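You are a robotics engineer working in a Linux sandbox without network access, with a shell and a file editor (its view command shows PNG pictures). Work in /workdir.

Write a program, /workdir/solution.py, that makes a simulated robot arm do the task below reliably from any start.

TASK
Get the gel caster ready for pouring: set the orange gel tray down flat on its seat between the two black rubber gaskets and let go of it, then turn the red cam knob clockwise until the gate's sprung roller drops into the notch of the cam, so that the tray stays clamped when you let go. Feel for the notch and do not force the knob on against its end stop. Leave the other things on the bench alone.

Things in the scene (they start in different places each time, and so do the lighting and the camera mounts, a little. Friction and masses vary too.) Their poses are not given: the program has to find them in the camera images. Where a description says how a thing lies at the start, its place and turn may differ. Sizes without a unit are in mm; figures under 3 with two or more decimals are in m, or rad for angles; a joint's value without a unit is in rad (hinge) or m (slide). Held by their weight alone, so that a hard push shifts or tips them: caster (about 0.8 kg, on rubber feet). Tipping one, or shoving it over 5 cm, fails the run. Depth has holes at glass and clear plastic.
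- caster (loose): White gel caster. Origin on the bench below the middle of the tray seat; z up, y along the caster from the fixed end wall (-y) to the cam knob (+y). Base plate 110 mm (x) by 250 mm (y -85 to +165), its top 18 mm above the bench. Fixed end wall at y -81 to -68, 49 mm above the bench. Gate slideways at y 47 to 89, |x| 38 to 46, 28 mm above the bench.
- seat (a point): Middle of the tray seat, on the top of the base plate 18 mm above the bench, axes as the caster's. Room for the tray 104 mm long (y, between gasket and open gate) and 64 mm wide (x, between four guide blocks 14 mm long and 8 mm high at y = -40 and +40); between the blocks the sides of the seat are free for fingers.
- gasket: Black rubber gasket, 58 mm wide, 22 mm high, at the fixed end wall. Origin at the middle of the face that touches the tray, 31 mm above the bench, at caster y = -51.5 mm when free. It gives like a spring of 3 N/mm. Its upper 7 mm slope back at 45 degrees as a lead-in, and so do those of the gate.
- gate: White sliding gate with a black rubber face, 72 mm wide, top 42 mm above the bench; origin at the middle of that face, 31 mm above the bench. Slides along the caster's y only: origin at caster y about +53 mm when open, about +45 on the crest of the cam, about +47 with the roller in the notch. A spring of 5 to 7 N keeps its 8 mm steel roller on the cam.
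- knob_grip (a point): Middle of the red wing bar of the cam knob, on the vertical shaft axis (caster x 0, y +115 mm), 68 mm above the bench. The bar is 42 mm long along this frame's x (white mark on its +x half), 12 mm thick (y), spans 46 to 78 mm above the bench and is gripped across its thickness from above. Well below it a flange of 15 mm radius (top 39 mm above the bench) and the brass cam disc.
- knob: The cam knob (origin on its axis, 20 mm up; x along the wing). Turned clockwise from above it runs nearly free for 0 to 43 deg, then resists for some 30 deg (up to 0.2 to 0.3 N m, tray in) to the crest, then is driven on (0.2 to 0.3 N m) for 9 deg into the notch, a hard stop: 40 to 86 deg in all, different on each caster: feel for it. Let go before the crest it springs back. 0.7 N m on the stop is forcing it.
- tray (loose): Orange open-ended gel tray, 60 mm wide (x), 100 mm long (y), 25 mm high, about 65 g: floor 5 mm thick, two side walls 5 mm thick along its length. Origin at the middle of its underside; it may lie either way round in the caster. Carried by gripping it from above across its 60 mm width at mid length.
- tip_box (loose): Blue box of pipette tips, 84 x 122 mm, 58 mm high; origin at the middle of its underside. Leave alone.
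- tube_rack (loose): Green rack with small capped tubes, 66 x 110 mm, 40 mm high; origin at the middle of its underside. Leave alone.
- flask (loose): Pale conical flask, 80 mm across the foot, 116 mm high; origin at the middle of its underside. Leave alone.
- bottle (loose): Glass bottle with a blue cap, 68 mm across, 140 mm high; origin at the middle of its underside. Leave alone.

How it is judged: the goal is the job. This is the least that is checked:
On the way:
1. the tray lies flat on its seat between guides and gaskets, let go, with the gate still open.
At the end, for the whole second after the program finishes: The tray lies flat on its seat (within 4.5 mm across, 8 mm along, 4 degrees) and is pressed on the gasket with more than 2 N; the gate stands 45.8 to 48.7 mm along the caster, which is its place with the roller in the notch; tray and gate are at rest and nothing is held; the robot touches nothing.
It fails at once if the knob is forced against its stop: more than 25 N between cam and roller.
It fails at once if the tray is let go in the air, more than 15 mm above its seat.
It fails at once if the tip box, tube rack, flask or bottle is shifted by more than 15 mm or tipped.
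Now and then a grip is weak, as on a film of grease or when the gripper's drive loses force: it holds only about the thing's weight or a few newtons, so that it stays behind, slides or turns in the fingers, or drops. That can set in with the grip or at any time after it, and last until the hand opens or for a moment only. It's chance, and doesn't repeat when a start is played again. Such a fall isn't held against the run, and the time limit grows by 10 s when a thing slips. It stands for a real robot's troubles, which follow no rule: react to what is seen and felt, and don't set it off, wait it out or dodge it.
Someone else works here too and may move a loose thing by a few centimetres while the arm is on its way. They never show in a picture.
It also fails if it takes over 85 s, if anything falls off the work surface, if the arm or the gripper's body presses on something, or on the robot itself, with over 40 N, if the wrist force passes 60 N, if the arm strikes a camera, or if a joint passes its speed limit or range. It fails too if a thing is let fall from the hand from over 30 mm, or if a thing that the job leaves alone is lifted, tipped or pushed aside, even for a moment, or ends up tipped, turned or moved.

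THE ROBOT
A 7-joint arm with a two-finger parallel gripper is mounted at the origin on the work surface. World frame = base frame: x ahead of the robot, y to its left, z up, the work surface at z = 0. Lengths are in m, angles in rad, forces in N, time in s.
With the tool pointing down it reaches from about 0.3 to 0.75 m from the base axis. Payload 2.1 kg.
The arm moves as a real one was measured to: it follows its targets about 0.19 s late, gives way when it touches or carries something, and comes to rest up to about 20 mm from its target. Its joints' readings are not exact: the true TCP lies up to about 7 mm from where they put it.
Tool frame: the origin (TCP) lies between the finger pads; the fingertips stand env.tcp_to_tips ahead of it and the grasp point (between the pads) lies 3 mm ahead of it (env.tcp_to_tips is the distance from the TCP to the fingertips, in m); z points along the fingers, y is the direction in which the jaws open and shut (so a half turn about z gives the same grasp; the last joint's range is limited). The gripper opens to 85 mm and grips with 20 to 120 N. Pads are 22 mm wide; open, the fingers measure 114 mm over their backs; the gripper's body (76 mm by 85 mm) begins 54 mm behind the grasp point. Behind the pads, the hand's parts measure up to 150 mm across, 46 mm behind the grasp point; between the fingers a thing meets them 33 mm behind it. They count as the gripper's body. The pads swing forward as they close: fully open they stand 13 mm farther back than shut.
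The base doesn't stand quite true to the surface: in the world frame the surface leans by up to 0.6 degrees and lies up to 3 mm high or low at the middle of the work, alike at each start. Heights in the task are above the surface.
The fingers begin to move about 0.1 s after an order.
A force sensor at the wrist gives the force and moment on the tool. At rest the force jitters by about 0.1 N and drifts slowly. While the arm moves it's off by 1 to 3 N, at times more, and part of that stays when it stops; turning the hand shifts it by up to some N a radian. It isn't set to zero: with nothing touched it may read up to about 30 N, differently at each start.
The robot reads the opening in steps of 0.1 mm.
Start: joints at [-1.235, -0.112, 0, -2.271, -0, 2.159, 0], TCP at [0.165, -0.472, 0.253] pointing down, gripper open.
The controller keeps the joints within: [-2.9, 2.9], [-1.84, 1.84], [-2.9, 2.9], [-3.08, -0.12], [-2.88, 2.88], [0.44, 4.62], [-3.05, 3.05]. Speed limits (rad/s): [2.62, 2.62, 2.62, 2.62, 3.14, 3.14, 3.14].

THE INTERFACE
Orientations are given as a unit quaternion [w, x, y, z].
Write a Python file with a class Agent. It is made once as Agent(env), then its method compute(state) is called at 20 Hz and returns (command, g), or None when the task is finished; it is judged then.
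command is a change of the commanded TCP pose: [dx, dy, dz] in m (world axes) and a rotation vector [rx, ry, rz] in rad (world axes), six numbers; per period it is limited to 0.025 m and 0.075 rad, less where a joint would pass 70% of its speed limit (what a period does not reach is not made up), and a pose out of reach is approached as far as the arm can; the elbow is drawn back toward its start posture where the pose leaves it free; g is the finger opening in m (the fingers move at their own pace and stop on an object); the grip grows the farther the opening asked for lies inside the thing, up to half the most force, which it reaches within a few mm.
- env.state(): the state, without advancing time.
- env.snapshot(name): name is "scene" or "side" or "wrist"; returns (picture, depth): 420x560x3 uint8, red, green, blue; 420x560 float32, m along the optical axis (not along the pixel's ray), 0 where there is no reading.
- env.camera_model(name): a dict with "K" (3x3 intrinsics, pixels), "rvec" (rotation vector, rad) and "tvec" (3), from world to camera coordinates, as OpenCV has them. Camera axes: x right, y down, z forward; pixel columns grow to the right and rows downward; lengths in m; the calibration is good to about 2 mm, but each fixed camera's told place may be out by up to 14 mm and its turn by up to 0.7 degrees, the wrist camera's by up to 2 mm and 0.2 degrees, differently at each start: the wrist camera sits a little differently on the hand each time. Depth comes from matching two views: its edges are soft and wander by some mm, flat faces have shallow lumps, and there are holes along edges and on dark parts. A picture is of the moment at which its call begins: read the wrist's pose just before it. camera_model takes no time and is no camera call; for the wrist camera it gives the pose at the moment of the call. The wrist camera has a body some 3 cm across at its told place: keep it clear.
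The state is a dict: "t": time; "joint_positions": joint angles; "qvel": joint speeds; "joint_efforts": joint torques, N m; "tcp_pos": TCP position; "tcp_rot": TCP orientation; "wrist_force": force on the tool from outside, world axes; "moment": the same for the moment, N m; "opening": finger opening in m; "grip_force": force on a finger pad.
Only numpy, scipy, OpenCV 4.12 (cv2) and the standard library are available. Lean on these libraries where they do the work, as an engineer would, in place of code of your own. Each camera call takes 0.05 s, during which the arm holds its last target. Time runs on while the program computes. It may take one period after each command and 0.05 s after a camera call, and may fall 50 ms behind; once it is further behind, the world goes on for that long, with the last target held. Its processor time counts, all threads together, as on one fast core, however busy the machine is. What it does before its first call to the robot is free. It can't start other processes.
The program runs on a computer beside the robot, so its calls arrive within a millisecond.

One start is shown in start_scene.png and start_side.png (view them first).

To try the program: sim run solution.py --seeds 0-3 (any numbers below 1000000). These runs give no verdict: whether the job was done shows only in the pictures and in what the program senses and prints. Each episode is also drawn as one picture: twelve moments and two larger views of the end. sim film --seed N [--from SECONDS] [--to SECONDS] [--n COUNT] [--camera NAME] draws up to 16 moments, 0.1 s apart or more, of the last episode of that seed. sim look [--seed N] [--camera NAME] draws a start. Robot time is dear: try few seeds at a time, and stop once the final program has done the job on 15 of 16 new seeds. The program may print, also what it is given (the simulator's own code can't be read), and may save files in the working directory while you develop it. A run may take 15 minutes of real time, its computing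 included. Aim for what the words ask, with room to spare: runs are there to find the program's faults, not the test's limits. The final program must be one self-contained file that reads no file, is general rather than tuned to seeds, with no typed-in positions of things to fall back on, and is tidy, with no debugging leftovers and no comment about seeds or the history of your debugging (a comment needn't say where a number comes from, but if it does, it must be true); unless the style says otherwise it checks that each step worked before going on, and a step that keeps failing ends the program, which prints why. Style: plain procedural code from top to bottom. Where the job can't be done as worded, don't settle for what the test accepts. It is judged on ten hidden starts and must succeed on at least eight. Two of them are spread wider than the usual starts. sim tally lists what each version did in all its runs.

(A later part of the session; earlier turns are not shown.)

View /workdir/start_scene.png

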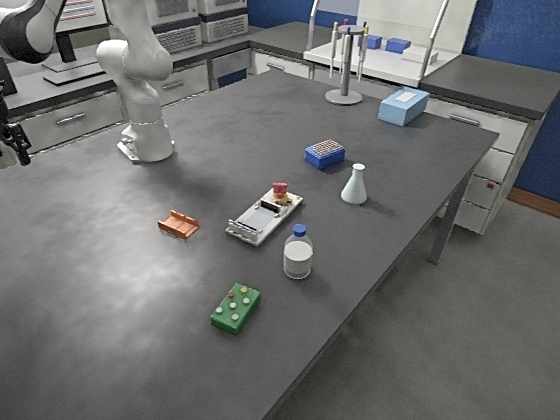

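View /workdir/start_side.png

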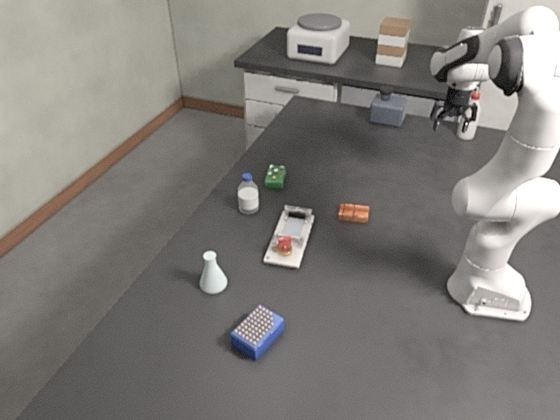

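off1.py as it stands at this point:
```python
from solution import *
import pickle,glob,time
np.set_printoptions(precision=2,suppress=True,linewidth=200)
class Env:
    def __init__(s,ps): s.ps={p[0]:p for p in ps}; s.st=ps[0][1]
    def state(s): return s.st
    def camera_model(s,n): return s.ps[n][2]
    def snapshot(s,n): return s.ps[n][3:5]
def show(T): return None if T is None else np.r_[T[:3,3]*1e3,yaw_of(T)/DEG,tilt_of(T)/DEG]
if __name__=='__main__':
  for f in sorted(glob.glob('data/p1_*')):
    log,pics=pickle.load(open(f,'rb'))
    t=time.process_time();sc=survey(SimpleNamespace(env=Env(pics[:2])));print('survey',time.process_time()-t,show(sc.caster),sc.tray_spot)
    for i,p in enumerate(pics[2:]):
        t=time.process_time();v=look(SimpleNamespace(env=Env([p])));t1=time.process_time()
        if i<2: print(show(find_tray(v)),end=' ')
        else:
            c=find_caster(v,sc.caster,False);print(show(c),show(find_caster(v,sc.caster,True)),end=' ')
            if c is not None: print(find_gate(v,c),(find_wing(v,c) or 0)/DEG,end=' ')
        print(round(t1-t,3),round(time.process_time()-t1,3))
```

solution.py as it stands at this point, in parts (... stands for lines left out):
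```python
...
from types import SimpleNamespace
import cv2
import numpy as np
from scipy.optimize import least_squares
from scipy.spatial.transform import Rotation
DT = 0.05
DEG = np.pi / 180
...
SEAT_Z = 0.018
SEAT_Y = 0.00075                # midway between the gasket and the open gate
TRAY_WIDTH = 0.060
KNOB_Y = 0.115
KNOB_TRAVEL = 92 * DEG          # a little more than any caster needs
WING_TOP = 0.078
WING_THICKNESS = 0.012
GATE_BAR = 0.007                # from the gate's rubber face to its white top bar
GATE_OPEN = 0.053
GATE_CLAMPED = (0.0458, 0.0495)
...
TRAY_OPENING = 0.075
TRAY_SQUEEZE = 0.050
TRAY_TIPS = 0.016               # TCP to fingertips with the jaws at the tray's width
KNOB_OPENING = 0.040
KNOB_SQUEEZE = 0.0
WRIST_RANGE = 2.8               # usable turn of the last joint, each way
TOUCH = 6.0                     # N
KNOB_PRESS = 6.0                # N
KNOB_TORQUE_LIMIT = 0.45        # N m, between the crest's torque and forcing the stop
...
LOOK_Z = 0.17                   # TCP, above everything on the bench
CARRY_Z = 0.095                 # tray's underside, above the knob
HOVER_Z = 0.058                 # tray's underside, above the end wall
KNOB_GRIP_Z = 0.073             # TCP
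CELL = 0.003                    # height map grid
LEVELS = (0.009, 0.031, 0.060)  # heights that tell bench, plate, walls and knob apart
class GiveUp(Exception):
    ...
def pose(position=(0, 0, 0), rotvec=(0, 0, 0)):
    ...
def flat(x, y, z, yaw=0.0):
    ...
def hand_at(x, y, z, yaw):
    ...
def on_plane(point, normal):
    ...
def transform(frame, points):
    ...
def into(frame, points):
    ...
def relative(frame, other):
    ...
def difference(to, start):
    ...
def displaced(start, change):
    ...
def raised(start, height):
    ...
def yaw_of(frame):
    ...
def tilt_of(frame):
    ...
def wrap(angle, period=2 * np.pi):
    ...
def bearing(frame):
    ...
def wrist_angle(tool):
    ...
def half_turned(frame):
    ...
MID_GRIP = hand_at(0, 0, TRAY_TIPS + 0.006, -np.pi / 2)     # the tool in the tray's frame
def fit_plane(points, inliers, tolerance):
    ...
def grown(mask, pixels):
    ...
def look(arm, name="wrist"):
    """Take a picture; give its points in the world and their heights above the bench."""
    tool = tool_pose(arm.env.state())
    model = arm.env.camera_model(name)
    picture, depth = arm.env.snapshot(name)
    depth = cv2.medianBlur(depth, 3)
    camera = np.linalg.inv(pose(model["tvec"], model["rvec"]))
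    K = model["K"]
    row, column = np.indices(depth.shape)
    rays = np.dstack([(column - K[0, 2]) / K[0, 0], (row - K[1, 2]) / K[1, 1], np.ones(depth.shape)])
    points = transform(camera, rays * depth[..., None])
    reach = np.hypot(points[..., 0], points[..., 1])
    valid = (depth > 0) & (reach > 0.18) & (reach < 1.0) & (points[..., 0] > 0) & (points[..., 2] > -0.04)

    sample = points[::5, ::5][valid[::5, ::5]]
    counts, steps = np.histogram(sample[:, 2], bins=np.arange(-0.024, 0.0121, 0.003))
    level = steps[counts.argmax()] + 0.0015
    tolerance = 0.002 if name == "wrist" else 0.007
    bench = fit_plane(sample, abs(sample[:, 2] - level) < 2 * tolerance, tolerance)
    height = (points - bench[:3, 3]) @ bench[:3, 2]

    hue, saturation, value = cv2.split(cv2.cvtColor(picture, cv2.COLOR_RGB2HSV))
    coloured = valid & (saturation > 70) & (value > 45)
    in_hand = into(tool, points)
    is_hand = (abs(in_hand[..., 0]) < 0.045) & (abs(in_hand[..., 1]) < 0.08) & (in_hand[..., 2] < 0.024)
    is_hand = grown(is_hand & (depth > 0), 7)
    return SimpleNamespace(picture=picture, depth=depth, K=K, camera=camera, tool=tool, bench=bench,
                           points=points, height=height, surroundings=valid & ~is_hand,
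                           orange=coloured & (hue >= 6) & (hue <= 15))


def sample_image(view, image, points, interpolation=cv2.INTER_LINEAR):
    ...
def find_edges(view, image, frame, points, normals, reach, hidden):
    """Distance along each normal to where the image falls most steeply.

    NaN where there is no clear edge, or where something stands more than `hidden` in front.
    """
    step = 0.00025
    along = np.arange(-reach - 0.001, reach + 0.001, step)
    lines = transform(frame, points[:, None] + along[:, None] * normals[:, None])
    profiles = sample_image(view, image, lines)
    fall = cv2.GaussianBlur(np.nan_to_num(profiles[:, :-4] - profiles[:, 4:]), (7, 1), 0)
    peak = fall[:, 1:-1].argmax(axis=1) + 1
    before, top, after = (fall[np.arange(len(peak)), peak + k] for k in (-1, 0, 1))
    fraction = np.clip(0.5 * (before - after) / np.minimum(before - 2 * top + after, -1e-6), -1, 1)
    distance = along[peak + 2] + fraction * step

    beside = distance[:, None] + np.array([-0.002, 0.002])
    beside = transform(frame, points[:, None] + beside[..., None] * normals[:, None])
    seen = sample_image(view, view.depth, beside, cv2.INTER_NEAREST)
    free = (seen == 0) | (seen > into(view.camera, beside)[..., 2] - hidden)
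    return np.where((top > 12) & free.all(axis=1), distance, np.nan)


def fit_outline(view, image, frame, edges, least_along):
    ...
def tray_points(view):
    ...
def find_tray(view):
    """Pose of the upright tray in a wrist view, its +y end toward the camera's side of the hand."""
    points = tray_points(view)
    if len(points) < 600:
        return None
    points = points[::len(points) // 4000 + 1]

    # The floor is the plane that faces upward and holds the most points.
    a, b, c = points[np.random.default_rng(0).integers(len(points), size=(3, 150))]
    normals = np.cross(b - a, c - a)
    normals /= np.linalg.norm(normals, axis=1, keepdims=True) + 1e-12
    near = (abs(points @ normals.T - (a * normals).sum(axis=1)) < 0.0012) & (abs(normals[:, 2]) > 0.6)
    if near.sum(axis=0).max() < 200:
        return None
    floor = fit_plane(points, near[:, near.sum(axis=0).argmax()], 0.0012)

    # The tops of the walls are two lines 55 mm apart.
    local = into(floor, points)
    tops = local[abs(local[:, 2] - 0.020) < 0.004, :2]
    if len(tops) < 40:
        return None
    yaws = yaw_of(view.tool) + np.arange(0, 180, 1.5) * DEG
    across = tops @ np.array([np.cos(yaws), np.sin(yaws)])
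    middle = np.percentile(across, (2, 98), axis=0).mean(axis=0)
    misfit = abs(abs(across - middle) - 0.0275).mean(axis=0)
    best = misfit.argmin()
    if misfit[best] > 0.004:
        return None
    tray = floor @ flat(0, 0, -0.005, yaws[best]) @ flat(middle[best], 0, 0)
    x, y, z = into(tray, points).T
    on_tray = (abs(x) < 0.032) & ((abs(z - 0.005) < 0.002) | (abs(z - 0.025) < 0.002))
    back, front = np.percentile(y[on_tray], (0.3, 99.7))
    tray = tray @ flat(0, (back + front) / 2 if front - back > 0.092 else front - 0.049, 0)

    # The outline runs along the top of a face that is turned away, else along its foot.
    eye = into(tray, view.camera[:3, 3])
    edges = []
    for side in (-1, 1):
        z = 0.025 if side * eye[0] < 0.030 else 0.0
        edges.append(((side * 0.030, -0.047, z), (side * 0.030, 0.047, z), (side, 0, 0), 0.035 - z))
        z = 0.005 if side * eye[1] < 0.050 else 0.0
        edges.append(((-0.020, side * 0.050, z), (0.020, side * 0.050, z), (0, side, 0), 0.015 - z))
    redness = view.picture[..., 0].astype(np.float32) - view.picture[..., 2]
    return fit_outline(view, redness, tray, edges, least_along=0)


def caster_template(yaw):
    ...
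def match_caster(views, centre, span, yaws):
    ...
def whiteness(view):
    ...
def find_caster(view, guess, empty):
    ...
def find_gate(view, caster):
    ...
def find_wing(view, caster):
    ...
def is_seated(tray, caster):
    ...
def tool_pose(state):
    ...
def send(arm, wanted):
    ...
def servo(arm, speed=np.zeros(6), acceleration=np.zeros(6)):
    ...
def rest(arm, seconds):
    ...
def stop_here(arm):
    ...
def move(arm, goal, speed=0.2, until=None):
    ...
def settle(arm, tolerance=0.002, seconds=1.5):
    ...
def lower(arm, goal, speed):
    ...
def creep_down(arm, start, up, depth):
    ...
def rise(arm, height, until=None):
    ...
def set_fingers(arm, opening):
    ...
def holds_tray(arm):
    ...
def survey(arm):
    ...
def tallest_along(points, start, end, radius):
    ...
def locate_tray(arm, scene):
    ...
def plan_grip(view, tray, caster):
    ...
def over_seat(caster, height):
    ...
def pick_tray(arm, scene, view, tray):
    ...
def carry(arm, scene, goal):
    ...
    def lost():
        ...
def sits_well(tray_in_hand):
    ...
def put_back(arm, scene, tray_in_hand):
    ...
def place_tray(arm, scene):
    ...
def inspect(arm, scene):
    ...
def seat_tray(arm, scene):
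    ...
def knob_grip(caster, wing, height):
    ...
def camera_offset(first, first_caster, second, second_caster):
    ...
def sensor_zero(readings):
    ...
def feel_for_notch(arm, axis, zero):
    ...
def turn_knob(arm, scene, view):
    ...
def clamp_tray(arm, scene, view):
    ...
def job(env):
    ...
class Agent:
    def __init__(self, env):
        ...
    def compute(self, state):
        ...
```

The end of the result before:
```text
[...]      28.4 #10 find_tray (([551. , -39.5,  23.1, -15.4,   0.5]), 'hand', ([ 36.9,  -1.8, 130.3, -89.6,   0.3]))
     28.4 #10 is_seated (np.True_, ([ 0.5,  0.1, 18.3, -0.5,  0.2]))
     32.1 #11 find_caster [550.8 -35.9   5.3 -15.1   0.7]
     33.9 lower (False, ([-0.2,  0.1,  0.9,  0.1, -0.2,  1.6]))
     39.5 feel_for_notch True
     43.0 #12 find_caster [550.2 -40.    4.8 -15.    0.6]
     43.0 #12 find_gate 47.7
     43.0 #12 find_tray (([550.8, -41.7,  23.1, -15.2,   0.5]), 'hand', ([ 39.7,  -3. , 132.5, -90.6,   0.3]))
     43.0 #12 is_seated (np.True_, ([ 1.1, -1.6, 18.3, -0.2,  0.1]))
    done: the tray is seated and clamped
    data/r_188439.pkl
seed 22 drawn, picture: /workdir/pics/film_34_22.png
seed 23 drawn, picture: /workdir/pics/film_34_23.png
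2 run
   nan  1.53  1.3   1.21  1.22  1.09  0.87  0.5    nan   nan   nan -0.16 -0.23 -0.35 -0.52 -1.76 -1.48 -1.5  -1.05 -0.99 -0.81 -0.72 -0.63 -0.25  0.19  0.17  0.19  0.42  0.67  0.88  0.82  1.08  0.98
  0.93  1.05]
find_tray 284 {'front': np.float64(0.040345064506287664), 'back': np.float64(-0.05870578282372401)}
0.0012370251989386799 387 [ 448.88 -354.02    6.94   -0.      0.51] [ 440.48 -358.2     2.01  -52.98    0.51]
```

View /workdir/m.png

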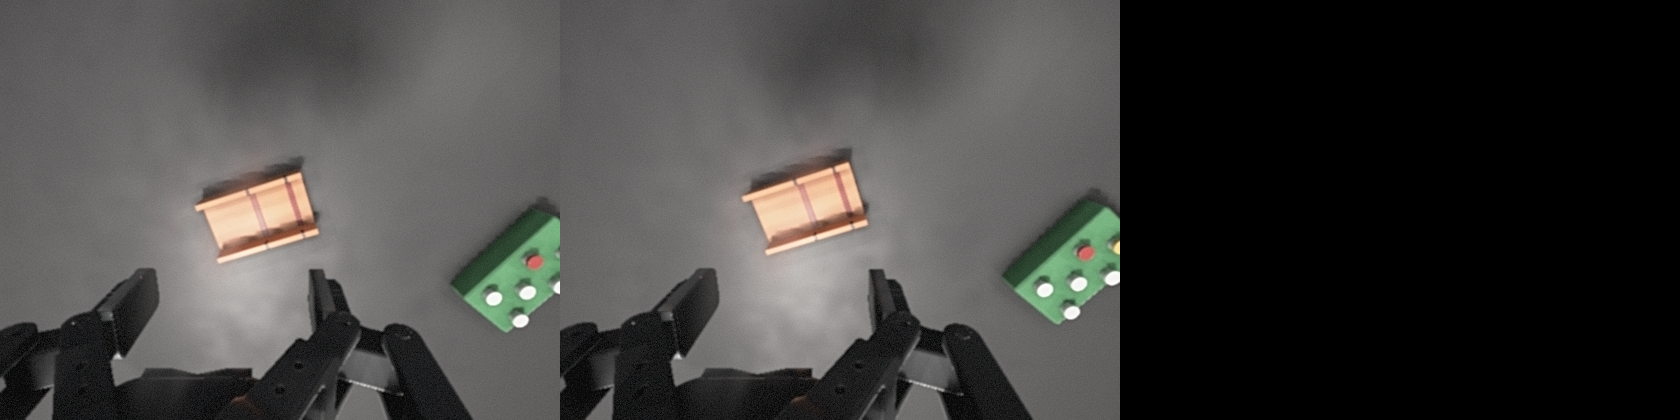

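```bash
cd /workdir; cat > off5.py <<'E'
from off1 import *
rows=[]
for f in sorted(glob.glob('data/r_18*')):
    pics=pickle.load(open(f,'rb'))[1]
    out=[]
    for i in (2,3,5):
        v=look(SimpleNamespace(env=Env([pics[i]])));T=find_tray(v)
        if T is None: out.append('None');continue
        x,y,z=np.moveaxis(into(T,v.points),2,0);hsv=cv2.cvtColor(v.picture,cv2.COLOR_RGB2HSV)
        k=(abs(x)<.029)&(abs(y)<.047)&(z>.003)&(z<.027)
        bg=(v.height<.003)&v.surroundings&((abs(x)>.036)|(abs(y)>.056))&(hsv[...,0]>=6)&(hsv[...,0]<=15)
        out.append('H%s S%s bgS%d'%(np.percentile(hsv[k][:,0],(20,50,95)).astype(int),np.percentile(hsv[k][:,1],(3,50)).astype(int),np.percentile(np.r_[0,hsv[bg][:,1]],99.5)))
    n=[len(tray_points(look(SimpleNamespace(env=Env([pics[i]])),pics[i][0]))) for i in (0,1)]
    print(f[7:13],n,' | '.join(out))
E
python3 off5.py
```

```text
180155 [898, 430] H[11 13 15] S[ 89 108] bgS15 | H[10 13 16] S[ 85 103] bgS18 | H[ 9 11 13] S[103 120] bgS17
180164 [897, 527] H[10 12 14] S[ 99 115] bgS13 | H[10 12 14] S[ 98 115] bgS20 | H[ 9 10 11] S[107 127] bgS15
180176 [1031, 555] H[10 12 15] S[ 99 116] bgS15 | H[ 9 12 15] S[ 89 110] bgS19 | H[ 9 11 12] S[104 122] bgS15
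180189 [830, 507] H[10 14 19] S[ 83 101] bgS19 | H[ 9 12 17] S[ 77 102] bgS19 | H[ 9 10 11] S[102 122] bgS19
180735 [1067, 390] H[10 12 15] S[ 90 111] bgS15 | H[10 12 15] S[ 94 119] bgS29 | H[10 10 12] S[104 127] bgS11
180875 [955, 376] H[10 13 15] S[ 79 106] bgS12 | H[10 13 16] S[ 45 102] bgS15 | H[ 9 10 14] S[ 95 122] bgS12
182752 [898, 430] H[11 13 15] S[ 90 108] bgS15 | H[10 13 16] S[ 85 103] bgS18 | H[ 9 11 12] S[103 120] bgS17
182813 [740, 602] H[10 12 15] S[ 92 109] bgS44 | H[ 9 11 14] S[104 120] bgS58 | H[ 9 11 12] S[105 121] bgS24
182821 [483, 601] H[10 12 15] S[ 96 109] bgS22 | H[10 13 16] S[ 97 112] bgS31 | H[ 9 10 12] S[109 125] bgS20
182824 [980, 397] H[10 12 15] S[ 93 110] bgS18 | H[ 9 12 16] S[ 95 114] bgS24 | H[ 8 10 13] S[ 91 119] bgS13
183365 [992, 349] H[ 9 12 15] S[ 72 104] bgS17 | H[10 11 15] S[ 99 121] bgS36 | H[10 11 12] S[103 124] bgS12
183406 [1056, 403] H[10 11 13] S[ 93 113] bgS44 | H[10 11 13] S[ 97 120] bgS56 | H[ 9 10 11] S[ 96 123] bgS20
183411 [806, 519] H[10 12 15] S[ 91 110] bgS33 | H[10 12 16] S[ 96 112] bgS41 | H[ 9 11 12] S[109 120] bgS18
183441 [927, 410] H[ 9 11 14] S[ 81 107] bgS30 | H[10 12 14] S[102 115] bgS42 | H[10 10 11] S[103 126] bgS18
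184443 [999, 459] H[ 8 12 16] S[39 93] bgS31 | H[10 12 14] S[ 85 109] bgS51 | H[10 12 14] S[ 90 112] bgS52
185172 [703, 492] H[10 12 13] S[ 98 114] bgS44 | H[10 13 16] S[ 89 106] bgS79 | H[10 11 13] S[100 121] bgS20
185980 [802, 599] H[10 12 15] S[ 93 113] bgS20 | H[ 9 12 15] S[ 81 108] bgS20 | H[ 9 10 11] S[102 125] bgS16
186745 [1009, 390] None | H[ 9 12 16] S[55 84] bgS30 | H[ 9 11 12] S[108 120] bgS17
187624 [1074, 414] H[10 12 14] S[ 99 117] bgS21 | H[10 11 14] S[100 119] bgS24 | H[10 11 13] S[ 98 118] bgS18
187651 [729, 511] H[ 9 13 16] S[57 97] bgS32 | H[10 11 13] S[ 94 118] bgS41 | H[ 9 11 12] S[100 118] bgS21
188439 [1174, 450] H[ 9 12 15] S[ 84 105] bgS19 | H[10 11 16] S[ 94 119] bgS26 | H[10 11 13] S[ 99 118] bgS22
188452 [939, 510] H[10 12 14] S[ 97 117] bgS21 | H[10 11 14] S[ 97 118] bgS32 | H[10 10 12] S[104 119] bgS56
```

```bash
cd /workdir; cp solution.py sol_old.py; cat > e4.py <<'E'
exec(open('ed.py').read())
rep("""    coloured = valid & (saturation > 70) & (value > 45)
""","""    yellowest = np.where(value > 245, 22, 15)       # orange turns yellowish where it is overexposed
    orange = valid & (saturation > 55) & (value > 45) & (hue >= 6) & (hue <= yellowest)
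""")
rep("""surroundings=valid & ~is_hand,
                           orange=coloured & (hue >= 6) & (hue <= 15))""","surroundings=valid & ~is_hand, orange=orange)")
rep("""    return fit_outline(view, redness, tray, edges, least_along=0)
""","""    redness = np.minimum(redness, 0.75 * float(np.median(redness[view.orange])))
    refined = fit_outline(view, redness, tray, edges, least_along=0)
    return tray if refined is None else refined
""")
save()
E
python3 e4.py; cat > off6.py <<'E'
from off1 import *
import sol_old,solution
D=[];fo=solution.fit_outline
def spy(*a,**k):
    r=fo(*a,**k)
    if r is None: print('outline failed')
    return r
solution.fit_outline=spy
for f in sorted(glob.glob('data/r_18*')):
    pics=pickle.load(open(f,'rb'))[1]
    for i,p in enumerate(pics):
        if p[0]!='wrist':continue
        a=SimpleNamespace(env=Env([p]));T=find_tray(look(a));O=sol_old.find_tray(sol_old.look(a))
        if T is None or O is None: print(f,i,T is None,O is None);continue
        d=show(relative(O,T));D.append(d)
        if abs(d[0])>.5 or abs(d[1])>1.5 or abs(d[3])>.7: print(f,i,d)
print(len(D),np.mean(D,0),np.std(D,0))
E
python3 off6.py
```

```text
data/r_180155.pkl 2 [ 1.56 -1.37 -0.   -0.17  0.02]
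data/r_180155.pkl 6 [ 0.01  4.81 -0.   -0.18  0.06]
data/r_180164.pkl 3 [ 0.67 -0.8  -0.    0.2   0.06]
data/r_180164.pkl 8 [-0.6   0.41  0.01  0.07  0.02]
data/r_180176.pkl 8 [-0.78  0.15  0.01 -0.31  0.02]
data/r_180189.pkl 2 [ 0.93 -0.36 -0.05  0.73  0.18]
data/r_180189.pkl 4 [-0.03 -0.09  0.   -0.73  0.01]
data/r_180189.pkl 6 [-0.02 -0.14 -0.   -0.89  0.02]
data/r_180189.pkl 7 [ 0.21 -0.37  0.    0.72  0.02]
data/r_180189.pkl 8 [-0.51  0.1   0.01  0.21  0.04]
data/r_180189.pkl 9 [ 0.12 -0.33  0.    0.94  0.02]
data/r_180735.pkl 2 [-1.68  0.57  0.   -0.13  0.07]
data/r_180735.pkl 8 [-0.6  -0.01  0.01  0.09  0.04]
data/r_180875.pkl 9 [ 0.51  0.22 -0.01 -0.08  0.01]
data/r_182752.pkl 2 [ 1.52  0.44 -0.   -0.1   0.02]
data/r_182752.pkl 3 [-0.63  0.57 -0.   -0.31  0.01]
data/r_182813.pkl 9 [ 0.56 -0.41 -0.    0.1   0.02]
data/r_182821.pkl 3 [-0.15 -1.69  0.   -0.01  0.02]
data/r_182821.pkl 6 [ 0.2  -0.41  0.   -0.79  0.05]
data/r_182821.pkl 7 [-0.22 -0.48 -0.    0.72  0.05]
data/r_183406.pkl 2 [-0.58 -0.6  -0.01  0.18  0.04]
data/r_183406.pkl 7 [-0.51  0.16  0.   -0.19  0.04]
data/r_183406.pkl 8 [-1.09 -1.94 -0.03 -0.91  0.09]
data/r_183406.pkl 9 [ 0.5  -0.05 -0.    0.25  0.03]
data/r_183411.pkl 2 [-0.53  0.21  0.    0.13  0.03]
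data/r_183441.pkl 6 [-0.35 -2.6   0.   -0.49  0.01]
outline failed
data/r_183441.pkl 8 [ 6.76 -0.06 -0.   -0.36  0.07]
data/r_184443.pkl 2 [ 0.87  0.96 -0.03 -0.25  0.12]
data/r_184443.pkl 4 [ 0.1   0.89 -0.01 -1.2   0.03]
data/r_185172.pkl 2 [ 1.4   0.27  0.01 -0.15  0.01]
data/r_185980.pkl 3 [-0.8   0.48  0.    0.18  0.02]
data/r_185980.pkl 8 [-0.67 -0.    0.01 -0.1   0.04]
data/r_185980.pkl 9 [ 0.61 -0.14 -0.01 -0.11  0.01]
data/r_185980.pkl 10 [-0.68  0.13  0.01  0.01  0.02]
outline failed
data/r_186745.pkl 2 False True
data/r_186745.pkl 3 [-0.33  0.64 -0.01 -0.84  0.07]
data/r_186745.pkl 4 [-0.74  0.04  0.01  0.78  0.03]
data/r_187624.pkl 11 [-0.61  0.35  0.   -0.02  0.03]
data/r_187651.pkl 3 [ 0.52 -0.07  0.01  0.07  0.03]
data/r_187651.pkl 9 [-0.07 -4.18 -0.01 -0.43  0.03]
data/r_188452.pkl 2 [-0.58 -1.68  0.    0.79  0.03]
data/r_188452.pkl 11 [-0.64  0.33  0.    0.12  0.01]
195 [-0.02  0.02 -0.   -0.09  0.03] [0.61 0.63 0.01 0.32 0.02]
```

```bash
cd /workdir; cat > off7.py <<'E'
from off1 import *
import sol_old,solution
for M in (sol_old,solution):
  Y=[];S=[]
  for f in sorted(glob.glob('data/r_18*')):
    pics=pickle.load(open(f,'rb'))[1];row=[]
    for i,p in enumerate(pics):
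        if p[0]!='wrist' or abs(p[1]['opening']-.0587)>.002:continue
        v=M.look(SimpleNamespace(env=Env([p])));T=M.find_tray(v);row.append(show(relative(v.tool,T))[[1,3]])
    row=np.array(row);Y+=list(row[:,1]+90);S.append(np.ptp(row,axis=0))
  print(np.mean(Y),np.std(Y),np.min(Y),np.max(Y),np.mean(S,0))
p=pickle.load(open('data/r_186745.pkl','rb'))[1][2];im=p[3];r=np.clip((im[...,0].astype(float)-im[...,2])*2,0,255).astype('uint8')
v=look(SimpleNamespace(env=Env([p])));T=find_tray(v)
I=cv2.resize(np.hstack([im[150:290,180:340,::-1],np.dstack([r]*3)[150:290,180:340]]),None,fx=5,fy=5,interpolation=cv2.INTER_NEAREST)
for z in(0,.025):
    P=into(v.camera,transform(T,np.array([[-.03,-.05,z],[.03,-.05,z],[.03,.05,z],[-.03,.05,z]])))@v.K.T;P=(P[:,:2]/P[:,2:]+.5-[180,150])*5
    for o in(0,800):cv2.polylines(I,[(P+[o,0]).astype('int32')],True,(0,255,0),1)
cv2.imwrite('m.png',I)
E
python3 off7.py
```

View /workdir/m.png

```text
-0.21988451891408975 0.2504968206387923 -0.8154881265749481 0.4409564460811737 [0.19 0.1 ]
0.028891241470764994 0.3762201017552706 -0.7002855559164374 1.0707959128397135 [0.16 0.15]
```

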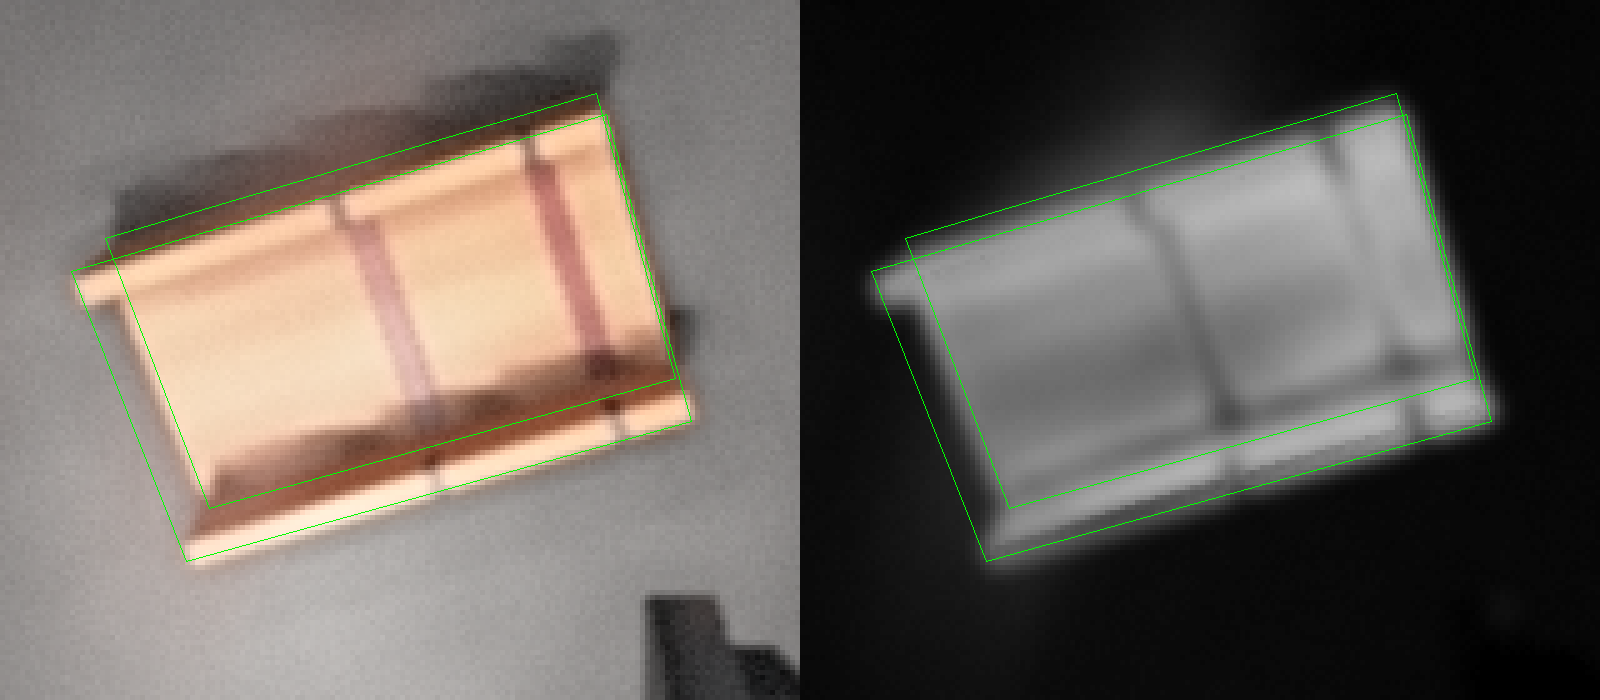

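```bash
cd /workdir; cat > e5.py <<'E'
exec(open('ed.py').read())
rep("""    redness = np.minimum(redness, 0.75 * float(np.median(redness[view.orange])))
""","")
rep("(top > 12)","(top > 9)")
save()
E
python3 e5.py; python3 off7.py; python3 off6.py | tail -12; sed -n '/^# -* moving/,$p' solution.py
```

```text
-0.21988451891408975 0.2504968206387923 -0.8154881265749481 0.4409564460811737 [0.19 0.1 ]
-0.21757099662494586 0.2461191439279353 -0.7564062872170894 0.4353823124949656 [0.18 0.09]
data/r_183411.pkl 6 [ 0.03  5.04 -0.    0.04  0.02]
data/r_183441.pkl 7 [-0.02  2.46 -0.    0.    0.04]
data/r_183441.pkl 8 [ 6.07 -0.75 -0.    0.05  0.07]
data/r_183441.pkl 9 [-0.    3.56 -0.   -0.13  0.01]
data/r_185172.pkl 2 [ 1.15 -0.02  0.01 -0.05  0.01]
data/r_185172.pkl 3 [ 1.    0.03  0.   -0.2   0.01]
data/r_185980.pkl 3 [-0.65 -0.02  0.   -0.31  0.02]
data/r_186745.pkl 2 False True
data/r_187651.pkl 2 [-0.48  0.09 -0.01  0.73  0.07]
data/r_187651.pkl 12 [-0.01  2.87  0.    0.01  0.06]
data/r_188452.pkl 2 [-0.39 -1.46  0.    0.74  0.03]
195 [ 0.03  0.14 -0.    0.01  0.03] [0.48 0.78 0.01 0.11 0.02]
# ---------------------------------------------------------------- moving

def tool_pose(state):
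    return pose(state["tcp_pos"], Rotation.from_quat(state["tcp_rot"], scalar_first=True).as_rotvec())


def send(arm, wanted):
    """One period: bring the commanded pose toward `wanted`, then read the arm."""
    change = difference(wanted, arm.command)
    change[:3] *= min(1.0, 0.024 / (np.linalg.norm(change[:3]) + 1e-9))
    change[3:] *= min(1.0, 0.072 / (np.linalg.norm(change[3:]) + 1e-9))
    arm.command = displaced(arm.command, change)
    last_time, last_tool = arm.state["t"], arm.tool
    arm.state = yield change, arm.opening
    arm.tool = tool_pose(arm.state)
    arm.speed = difference(arm.tool, last_tool) / max(arm.state["t"] - last_time, DT)
    arm.readings.append(np.r_[yaw_of(arm.tool), arm.state["wrist_force"], arm.state["moment"]])


def servo(arm, speed=np.zeros(6), acceleration=np.zeros(6)):
    """One period of tracking arm.target, making up for the arm's lag, sag and joint friction."""
    error = difference(arm.target, arm.tool)
    scale = np.repeat((0.001, 0.004), 3)
    stuck = abs(arm.speed) < scale
    arm.trim += DT * np.where(stuck, 9.0, 3.5) * np.clip(error, -2.5 * scale, 2.5 * scale)
    arm.trim = np.clip(arm.trim, -22 * scale, 22 * scale)
    lead = 0.19 * speed + 0.018 * acceleration
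    yield from send(arm, displaced(arm.target, arm.trim + lead + 0.5 * error + 0.08 * (speed - arm.speed)))


def rest(arm, seconds):
    """Leave the commanded pose as it is."""
    for _ in range(round(seconds / DT)):
        yield from send(arm, arm.command)


def stop_here(arm):
    arm.target = arm.tool
    yield from send(arm, displaced(arm.target, arm.trim))


def move(arm, goal, speed=0.2, until=None):
    """Move smoothly to a pose. Gives False if `until()` came true and stopped it on the way."""
    start = arm.target
    spin = wrap(bearing(goal) - bearing(start)) - wrist_angle(goal) + wrist_angle(start)
    spin = np.array([0, 0, 0, 0, 0, spin])
    remainder = difference(displaced(goal, -spin), start)
    total = remainder + spin
    duration = 0.45 + max(np.linalg.norm(total[:3]) / speed, np.linalg.norm(total[3:]) / 0.7)
    steps = int(np.ceil(duration / DT))
    for u in np.arange(1, steps + 1) / steps:
        share = u ** 3 * (10 - 15 * u + 6 * u * u)
        arm.target = displaced(displaced(start, share * remainder), share * spin)
        yield from servo(arm, total * 30 * (u * (1 - u)) ** 2 / duration,
                         total * 60 * u * (1 - u) * (1 - 2 * u) / duration ** 2)
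        if until and until():
            yield from stop_here(arm)
            return False
    return True


def settle(arm, tolerance=0.002, seconds=1.5):
    """Hold the target until the hand is on it and nearly still."""
    scale = tolerance * np.array([1, 1, 2, 10, 10, 10])
    for _ in range(round(seconds / DT)):
        yield from servo(arm)
        on_target = (abs(difference(arm.target, arm.tool)) < scale).all()
        if on_target and (abs(arm.speed) < 4 * scale).all():
            break


def lower(arm, goal, speed):
    """Move to a pose but stop at a touch. Gives True if it touched."""
    free = arm.state["wrist_force"]
    arrived = yield from move(arm, goal, speed, lambda: np.linalg.norm(arm.state["wrist_force"] - free) > TOUCH)
    return not arrived


def creep_down(arm, start, up, depth):
    """Sink from a pose until a touch, holding back whenever the hand is off its line.

    It never quite stops, since the joints would stick and throw the hand aside on setting off again.
    """
    free = arm.state["wrist_force"]
    sunk = speed = 0.0
    while sunk < depth and np.linalg.norm(arm.state["wrist_force"] - free) < TOUCH:
        off_line = np.linalg.norm(np.cross(arm.tool[:3, 3] - start[:3, 3], up))
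        share = np.clip((0.0016 - off_line) / 0.001, 0.15, 1) if 0.010 < sunk < depth - 0.011 else 1.0
        speed += 0.3 * (0.015 * share - speed)
        sunk += speed * DT
        arm.target = pose(-sunk * up) @ start
        yield from servo(arm, np.r_[-speed * up, 0, 0, 0])
    yield from stop_here(arm)


def rise(arm, height, until=None):
    """Go straight up until the TCP is at least this high."""
    gain = height - arm.target[2, 3]
    return gain < 0.002 or (yield from move(arm, raised(arm.target, gain), until=until))


def set_fingers(arm, opening):
    """Order an opening and wait until the fingers stand still."""
    arm.opening = opening
    yield from rest(arm, 0.25)
    for _ in range(20):
        before = arm.state["opening"]
        yield from rest(arm, 0.1)
        if abs(arm.state["opening"] - before) < 0.0003:
            break


def holds_tray(arm):
    return arm.state["opening"] > TRAY_SQUEEZE + 0.003


# ---------------------------------------------------------------- the tray

def survey(arm):
    """Rough places of the caster, the tray and all that stands tall, from the fixed cameras."""
    views = [look(arm, "scene"), look(arm, "side")]
    caster = match_caster(views, np.array([0.5, 0, 0]), (0.33, 0.6), np.arange(0, 360, 10) * DEG)
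    patch = max((tray_points(view) for view in views), key=len)
    tall = np.vstack([view.points[view.surroundings & (view.height > 0.05) & (view.height < 0.16)]
                      for view in views])
    return SimpleNamespace(caster=caster, tray_spot=np.median(patch, axis=0) if len(patch) > 60 else None,
                           tall=tall, free_spot=None)


def tallest_along(points, start, end, radius):
    """Height of the tallest thing within `radius` of a line on the bench."""
    offsets, line = points[:, :2] - start[:2], end[:2] - start[:2]
    share = np.clip(offsets @ line / (line @ line + 1e-9), 0, 1)
    heights = points[np.linalg.norm(offsets - share[:, None] * line, axis=1) < radius, 2]
    return np.sort(heights)[-10] if len(heights) >= 10 else 0.0


def locate_tray(arm, scene):
    """Bring the wrist camera over the tray; gives the view and the tray's pose."""
    for _ in range(4):
        if scene.tray_spot is not None:
            goal = hand_at(*scene.tray_spot[:2], LOOK_Z, yaw_of(arm.target))
            if abs(wrist_angle(goal)) > WRIST_RANGE:
                goal = hand_at(*scene.tray_spot[:2], LOOK_Z, bearing(goal))
            yield from rise(arm, LOOK_Z)
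            yield from move(arm, goal)
            yield from settle(arm, 0.004)
            view = look(arm)
            tray, patch = find_tray(view), tray_points(view)
            if len(patch) > 300:
                scene.tray_spot = np.median(patch, axis=0)
                if tray is not None and np.linalg.norm(tray[:2, 3] - scene.tray_spot[:2]) < 0.03:
                    return view, tray
                continue
        scene.tray_spot = survey(arm).tray_spot
    raise GiveUp("the tray is not to be found standing upright")


def plan_grip(view, tray, caster):
    """Tool pose across the tray where the fingers have room, with the least turning of the wrist."""
    x, y, z = into(tray, view.points[view.surroundings & ~grown(view.orange, 4)]).T
    beside = (abs(x) > 0.034) & (abs(x) < TRAY_OPENING / 2 + 0.016)
    options = [(shift, tips) for shift in (0, 0.012, -0.012, 0.028, -0.028) for tips in (0.006, 0.013)]
    in_the_way = [(beside & (abs(y - shift) < 0.015) & (z > tips - 0.002)).sum() for shift, tips in options]
    shift, tips = options[np.argmin(np.maximum(in_the_way, 20))]
    grip = tray @ hand_at(0, shift, tips + TRAY_TIPS, -np.pi / 2)
    ends = np.array([wrist_angle(view.tool), wrist_angle(over_seat(caster, 0) @ MID_GRIP)])
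    return min((grip, half_turned(grip)),
               key=lambda g: (abs(wrist_angle(g)) > WRIST_RANGE, abs(wrist_angle(g) - ends).sum()))


def over_seat(caster, height):
    """Tray pose above the seat, with the camera toward the knob if the wrist can turn that far."""
    tray = caster @ flat(0, SEAT_Y, height)
    return tray if abs(wrist_angle(tray @ MID_GRIP)) < WRIST_RANGE else half_turned(tray)


def pick_tray(arm, scene, view, tray):
    """Line up over the tray, look again, and close on it. Gives True if it is gripped."""
    arm.opening = TRAY_OPENING
    grip = plan_grip(view, tray, scene.caster)
    for _ in range(3):
        planned = grip
        yield from move(arm, grip @ flat(0, 0, -0.075))
        yield from settle(arm)
        view = look(arm)
        tray = find_tray(view)
        if tray is None:
            return False
        grip = plan_grip(view, tray, scene.caster)
        if np.linalg.norm(difference(grip, planned)[:3]) < 0.006:
            break
    scene.tray_spot = tray[:3, 3]
    if abs(into(view.bench, tray[:3, 3])[2]) < 0.003:
        scene.free_spot = tray
    yield from lower(arm, grip, 0.08)
    if np.linalg.norm(difference(grip, arm.tool)[:3]) > 0.008:
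        print("something is in the way of the fingers")
        yield from move(arm, grip @ flat(0, 0, -0.06))
        return False
    yield from settle(arm, 0.001, 0.5)
    yield from set_fingers(arm, TRAY_SQUEEZE)
    yield from stop_here(arm)
    return abs(arm.state["opening"] - TRAY_WIDTH) < 0.004 and arm.state["grip_force"] > 15


def carry(arm, scene, goal):
    """Take the held tray over everything in between to a tool pose. False if it is lost."""
    def lost():
        return not holds_tray(arm)

    height = max(CARRY_Z, tallest_along(scene.tall, arm.target[:3, 3], goal[:3, 3], 0.10) + 0.03) + 0.025
    above = raised(goal, max(0.0, height - goal[2, 3]))
    return (yield from rise(arm, height, lost)) and (yield from move(arm, above, 0.16, lost))


def sits_well(tray_in_hand):
    """Whether the fingers would come down between the guide blocks and clear of the plate."""
    x, _, z = np.linalg.inv(tray_in_hand @ flat(0, 0, 0, -np.pi / 2))[:3, 3]
    return abs(x) < 0.016 and 0.018 < z < 0.034 and tilt_of(tray_in_hand) < 10 * DEG


def put_back(arm, scene, tray_in_hand):
    """Set a badly held tray down on the free spot that it came from."""
    spot = min((scene.free_spot, half_turned(scene.free_spot)),
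               key=lambda s: abs(wrist_angle(s @ MID_GRIP)))
    if tray_in_hand is not None and tilt_of(tray_in_hand) < 30 * DEG:
        goal = spot @ np.linalg.inv(tray_in_hand)
    else:
        goal = spot @ MID_GRIP
    if (yield from carry(arm, scene, goal)):
        yield from settle(arm)
        yield from lower(arm, raised(goal, -0.002), 0.05)


def place_tray(arm, scene):
    """Carry the tray to the caster and lower it on the seat, or leave it where it can be gripped anew."""
    tray_in_hand = np.linalg.inv(MID_GRIP)
    if not (yield from carry(arm, scene, over_seat(scene.caster, CARRY_Z) @ np.linalg.inv(tray_in_hand))):
        return
    for _ in range(7):
        yield from settle(arm, 0.0015, 1.0)
        if not holds_tray(arm):
            return
        view = look(arm)
        tray = find_tray(view)
        tray_in_hand = None if tray is None else relative(view.tool, tray)
        if tray is None or not sits_well(tray_in_hand):
            print("the tray has shifted in the fingers")
            break
        caster = find_caster(view, scene.caster, empty=True)
        if caster is None:
            scene.caster = survey(arm).caster
            yield from carry(arm, scene, over_seat(scene.caster, CARRY_Z) @ np.linalg.inv(tray_in_hand))
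            continue
        scene.caster = caster

        # Only a look from just above the seat is good enough to go down on.
        hover = over_seat(caster, HOVER_Z) @ np.linalg.inv(tray_in_hand)
        if np.linalg.norm(difference(hover, arm.tool)[:3]) > 0.006:
            if np.linalg.norm(difference(hover, arm.tool)[:2]) > 0.015:
                yield from move(arm, raised(hover, max(0.0, arm.target[2, 3] - hover[2, 3])))
            yield from move(arm, hover, 0.08)
            continue
        yield from creep_down(arm, hover, caster[:3, 2], HOVER_Z - SEAT_Z + 0.004)
        yield from rest(arm, 0.2)
        tray = find_tray(look(arm))
        if tray is not None and is_seated(tray, caster):
            return
        print("the tray did not go down flat on the seat")
        yield from move(arm, hover, 0.06)
    if holds_tray(arm):
        if scene.free_spot is None:
            raise GiveUp("there is no free spot to set the tray down on")
        yield from put_back(arm, scene, tray_in_hand)


def inspect(arm, scene):
    """Look at the whole caster from above and note its pose; gives the view."""
    yield from rise(arm, 0.12)
    arm.opening = TRAY_OPENING
    for _ in range(3):
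        goal = over_seat(scene.caster, 0) @ MID_GRIP
        camera_toward_knob = goal[:3, 0] @ scene.caster[:3, 1] < 0
        goal[:3, 3] = transform(scene.caster, np.array([0, 0.035 if camera_toward_knob else 0.075, 0.15]))
        yield from move(arm, goal)
        yield from settle(arm)
        view = look(arm)
        caster = find_caster(view, scene.caster, empty=False)
        if caster is not None:
            scene.caster = caster
            return view
        yield from rise(arm, LOOK_Z)
        scene.caster = survey(arm).caster
    raise GiveUp("the caster is not to be found")


def seat_tray(arm, scene):
    """Get the tray onto its seat and let go; gives the view that shows it there."""
    for _ in range(5):
        view, tray = yield from locate_tray(arm, scene)
        if (yield from pick_tray(arm, scene, view, tray)):
            yield from place_tray(arm, scene)
        scene.tray_spot = arm.tool[:3, 3]
        yield from set_fingers(arm, TRAY_OPENING)
        yield from stop_here(arm)
        if np.linalg.norm(into(scene.caster, scene.tray_spot)[:2]) < 0.03:
            view = yield from inspect(arm, scene)
            tray = find_tray(view)
            if tray is not None and is_seated(tray, scene.caster):
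                return view
        print("the tray is not on its seat: gripping it anew")
    raise GiveUp("the tray could not be seated")


# ---------------------------------------------------------------- the knob

def knob_grip(caster, wing, height):
    """Tool pose across the wing bar that leaves the wrist the most room to turn clockwise."""
    grip = caster @ hand_at(0, KNOB_Y, height, wing)
    return min((grip, half_turned(grip)), key=lambda g: abs(wrist_angle(g) + 45 * DEG))


def camera_offset(first, first_caster, second, second_caster):
    """How far off the wrist camera puts things, in tool axes, from two looks with the hand turned between."""
    knob = np.array([0, KNOB_Y, 0])
    jump = (transform(second_caster, knob) - transform(first_caster, knob))[:2]
    turn = (second.tool - first.tool)[:2, :2]
    offset = np.linalg.solve(turn.T @ turn + 0.05 * np.eye(2), turn.T @ jump)
    return offset if np.linalg.norm(offset) < 0.0045 else np.zeros(2)


def sensor_zero(readings):
    """What the wrist sensor reads with an empty hand, as a function of the clockwise turn from here.

    Its zero shifts with the hand's yaw by as much as the knob's torque, so the shift is
    taken from the readings of the turn that the hand has just made in the air.
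    """
    readings = np.array(readings)
    turns, wrenches = wrap(readings[-1, 0] - readings[:, 0]), readings[:, 1:]
    in_range = abs(turns) < KNOB_TRAVEL + 10 * DEG
    shift = np.polyfit(turns[in_range], wrenches[in_range], 3)[:3]
    here = wrenches[-6:].mean(axis=0)
    return lambda turn: here + np.array([turn ** 3, turn ** 2, turn]) @ shift


def feel_for_notch(arm, axis, zero):
    """Turn the gripped knob clockwise over the crest and ease it down into the notch.

    Gives True if the notch was felt. The arm runs without its servo here, so that it gives
    way instead of dragging the caster, and it leans on the knob so that the feet hold.
    """
    start, start_command, width = arm.tool, arm.command, arm.state["opening"]
    ordered = lean = highest = 0.0
    lowest = crest = None
    felt = False
    while ordered < KNOB_TRAVEL + 5 * DEG and not felt:
        ordered += DT * (13 if crest is None else 4) * DEG
        yield from send(arm, displaced(start_command, np.r_[-lean * axis, -ordered * axis]))
        sunk, turned = -difference(arm.tool, start).reshape(2, 3) @ axis
        pressing, resistance = (arm.readings[-1][1:] - zero(turned)).reshape(2, 3) @ axis
        lean = np.clip(lean + DT * (0.002 * (KNOB_PRESS - pressing) - 3 * sunk), -0.004, 0.012)
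        if arm.state["opening"] > width + 0.002:
            print("the knob is turning in the fingers")
            break
        if resistance > KNOB_TORQUE_LIMIT:
            break
        if crest is None:
            highest = max(highest, resistance)
            if (highest > 0.14 and resistance < 0.25 * highest) or resistance < -0.09:
                crest, lowest = turned, resistance
        else:
            lowest = min(lowest, resistance)
            felt = resistance > max(0.06, lowest + 0.12)
            if turned > crest + 18 * DEG:
                break
    # Take back the lean, and the part of the turn that the arm has not yet made.
    unmade = difference(arm.command, arm.tool)[3:] @ axis
    yield from send(arm, displaced(arm.command, np.r_[lean * axis, -unmade * axis]))
    yield from rest(arm, 0.1)
    return felt


def turn_knob(arm, scene, view):
    """Line up over the wing bar, look again, grip it, turn it and let go."""
    wing = find_wing(view, scene.caster)
    if wing is None:
        return
    arm.opening = KNOB_OPENING
    above = knob_grip(scene.caster, wing, 0.135)
    fully_turned = above @ flat(0, 0, 0, KNOB_TRAVEL)
    if wrist_angle(arm.target) < wrist_angle(fully_turned):
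        yield from move(arm, fully_turned)
    arm.readings.clear()
    yield from move(arm, above)
    yield from settle(arm, 0.001)
    close_view = look(arm)
    caster = find_caster(close_view, scene.caster, empty=False)
    wing = None if caster is None else find_wing(close_view, caster)
    if wing is None:
        return
    offset = camera_offset(view, scene.caster, close_view, caster)
    scene.caster = caster
    grip = knob_grip(caster, wing, KNOB_GRIP_Z) @ flat(-offset[0], -offset[1], 0)
    if np.linalg.norm(difference(grip, arm.tool)[:2]) > 0.008:
        yield from move(arm, grip @ flat(0, 0, -0.05))
    if (yield from lower(arm, grip, 0.05)):
        print("something is in the way of the fingers")
        return
    yield from settle(arm, 0.0007, 1.2)
    yield from rest(arm, 0.2)
    zero = sensor_zero(arm.readings)
    yield from set_fingers(arm, KNOB_SQUEEZE)
    if abs(arm.state["opening"] - WING_THICKNESS) > 0.004:
        print("the wing bar is not between the fingers")
    elif not (yield from feel_for_notch(arm, caster[:3, 2], zero)):
        print("the notch was not felt")
    yield from set_fingers(arm, KNOB_OPENING)
    yield from stop_here(arm)


def clamp_tray(arm, scene, view):
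    """Turn the knob until the camera shows the gate in its clamping place; gives that view."""
    for _ in range(4):
        yield from turn_knob(arm, scene, view)
        view = yield from inspect(arm, scene)
        gate = find_gate(view, scene.caster)
        if gate is not None and GATE_CLAMPED[0] < gate < GATE_CLAMPED[1]:
            return view
        print("the gate is not in its clamping place")
    raise GiveUp("the knob could not be brought into its notch")


# ---------------------------------------------------------------- the job

def job(env):
    state = env.state()
    tool = tool_pose(state)
    arm = SimpleNamespace(env=env, state=state, tool=tool, target=tool, command=tool,
                          speed=np.zeros(6), trim=np.zeros(6), opening=TRAY_OPENING, readings=[])
    try:
        scene = survey(arm)
        view = yield from seat_tray(arm, scene)
        view = yield from clamp_tray(arm, scene, view)
        tray = find_tray(view)
        if tray is None or not is_seated(tray, scene.caster):
            raise GiveUp("the gate is shut, but the tray is not seen flat on its seat")
        print("done: the tray is seated and clamped")
    except GiveUp as reason:
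        print("giving up:", reason)


class Agent:
    def __init__(self, env):
        self.steps = job(env)
        self.started = False

    def compute(self, state):
        try:
            command = self.steps.send(state if self.started else None)
        except StopIteration:
            return None
        self.started = True
        return command
```

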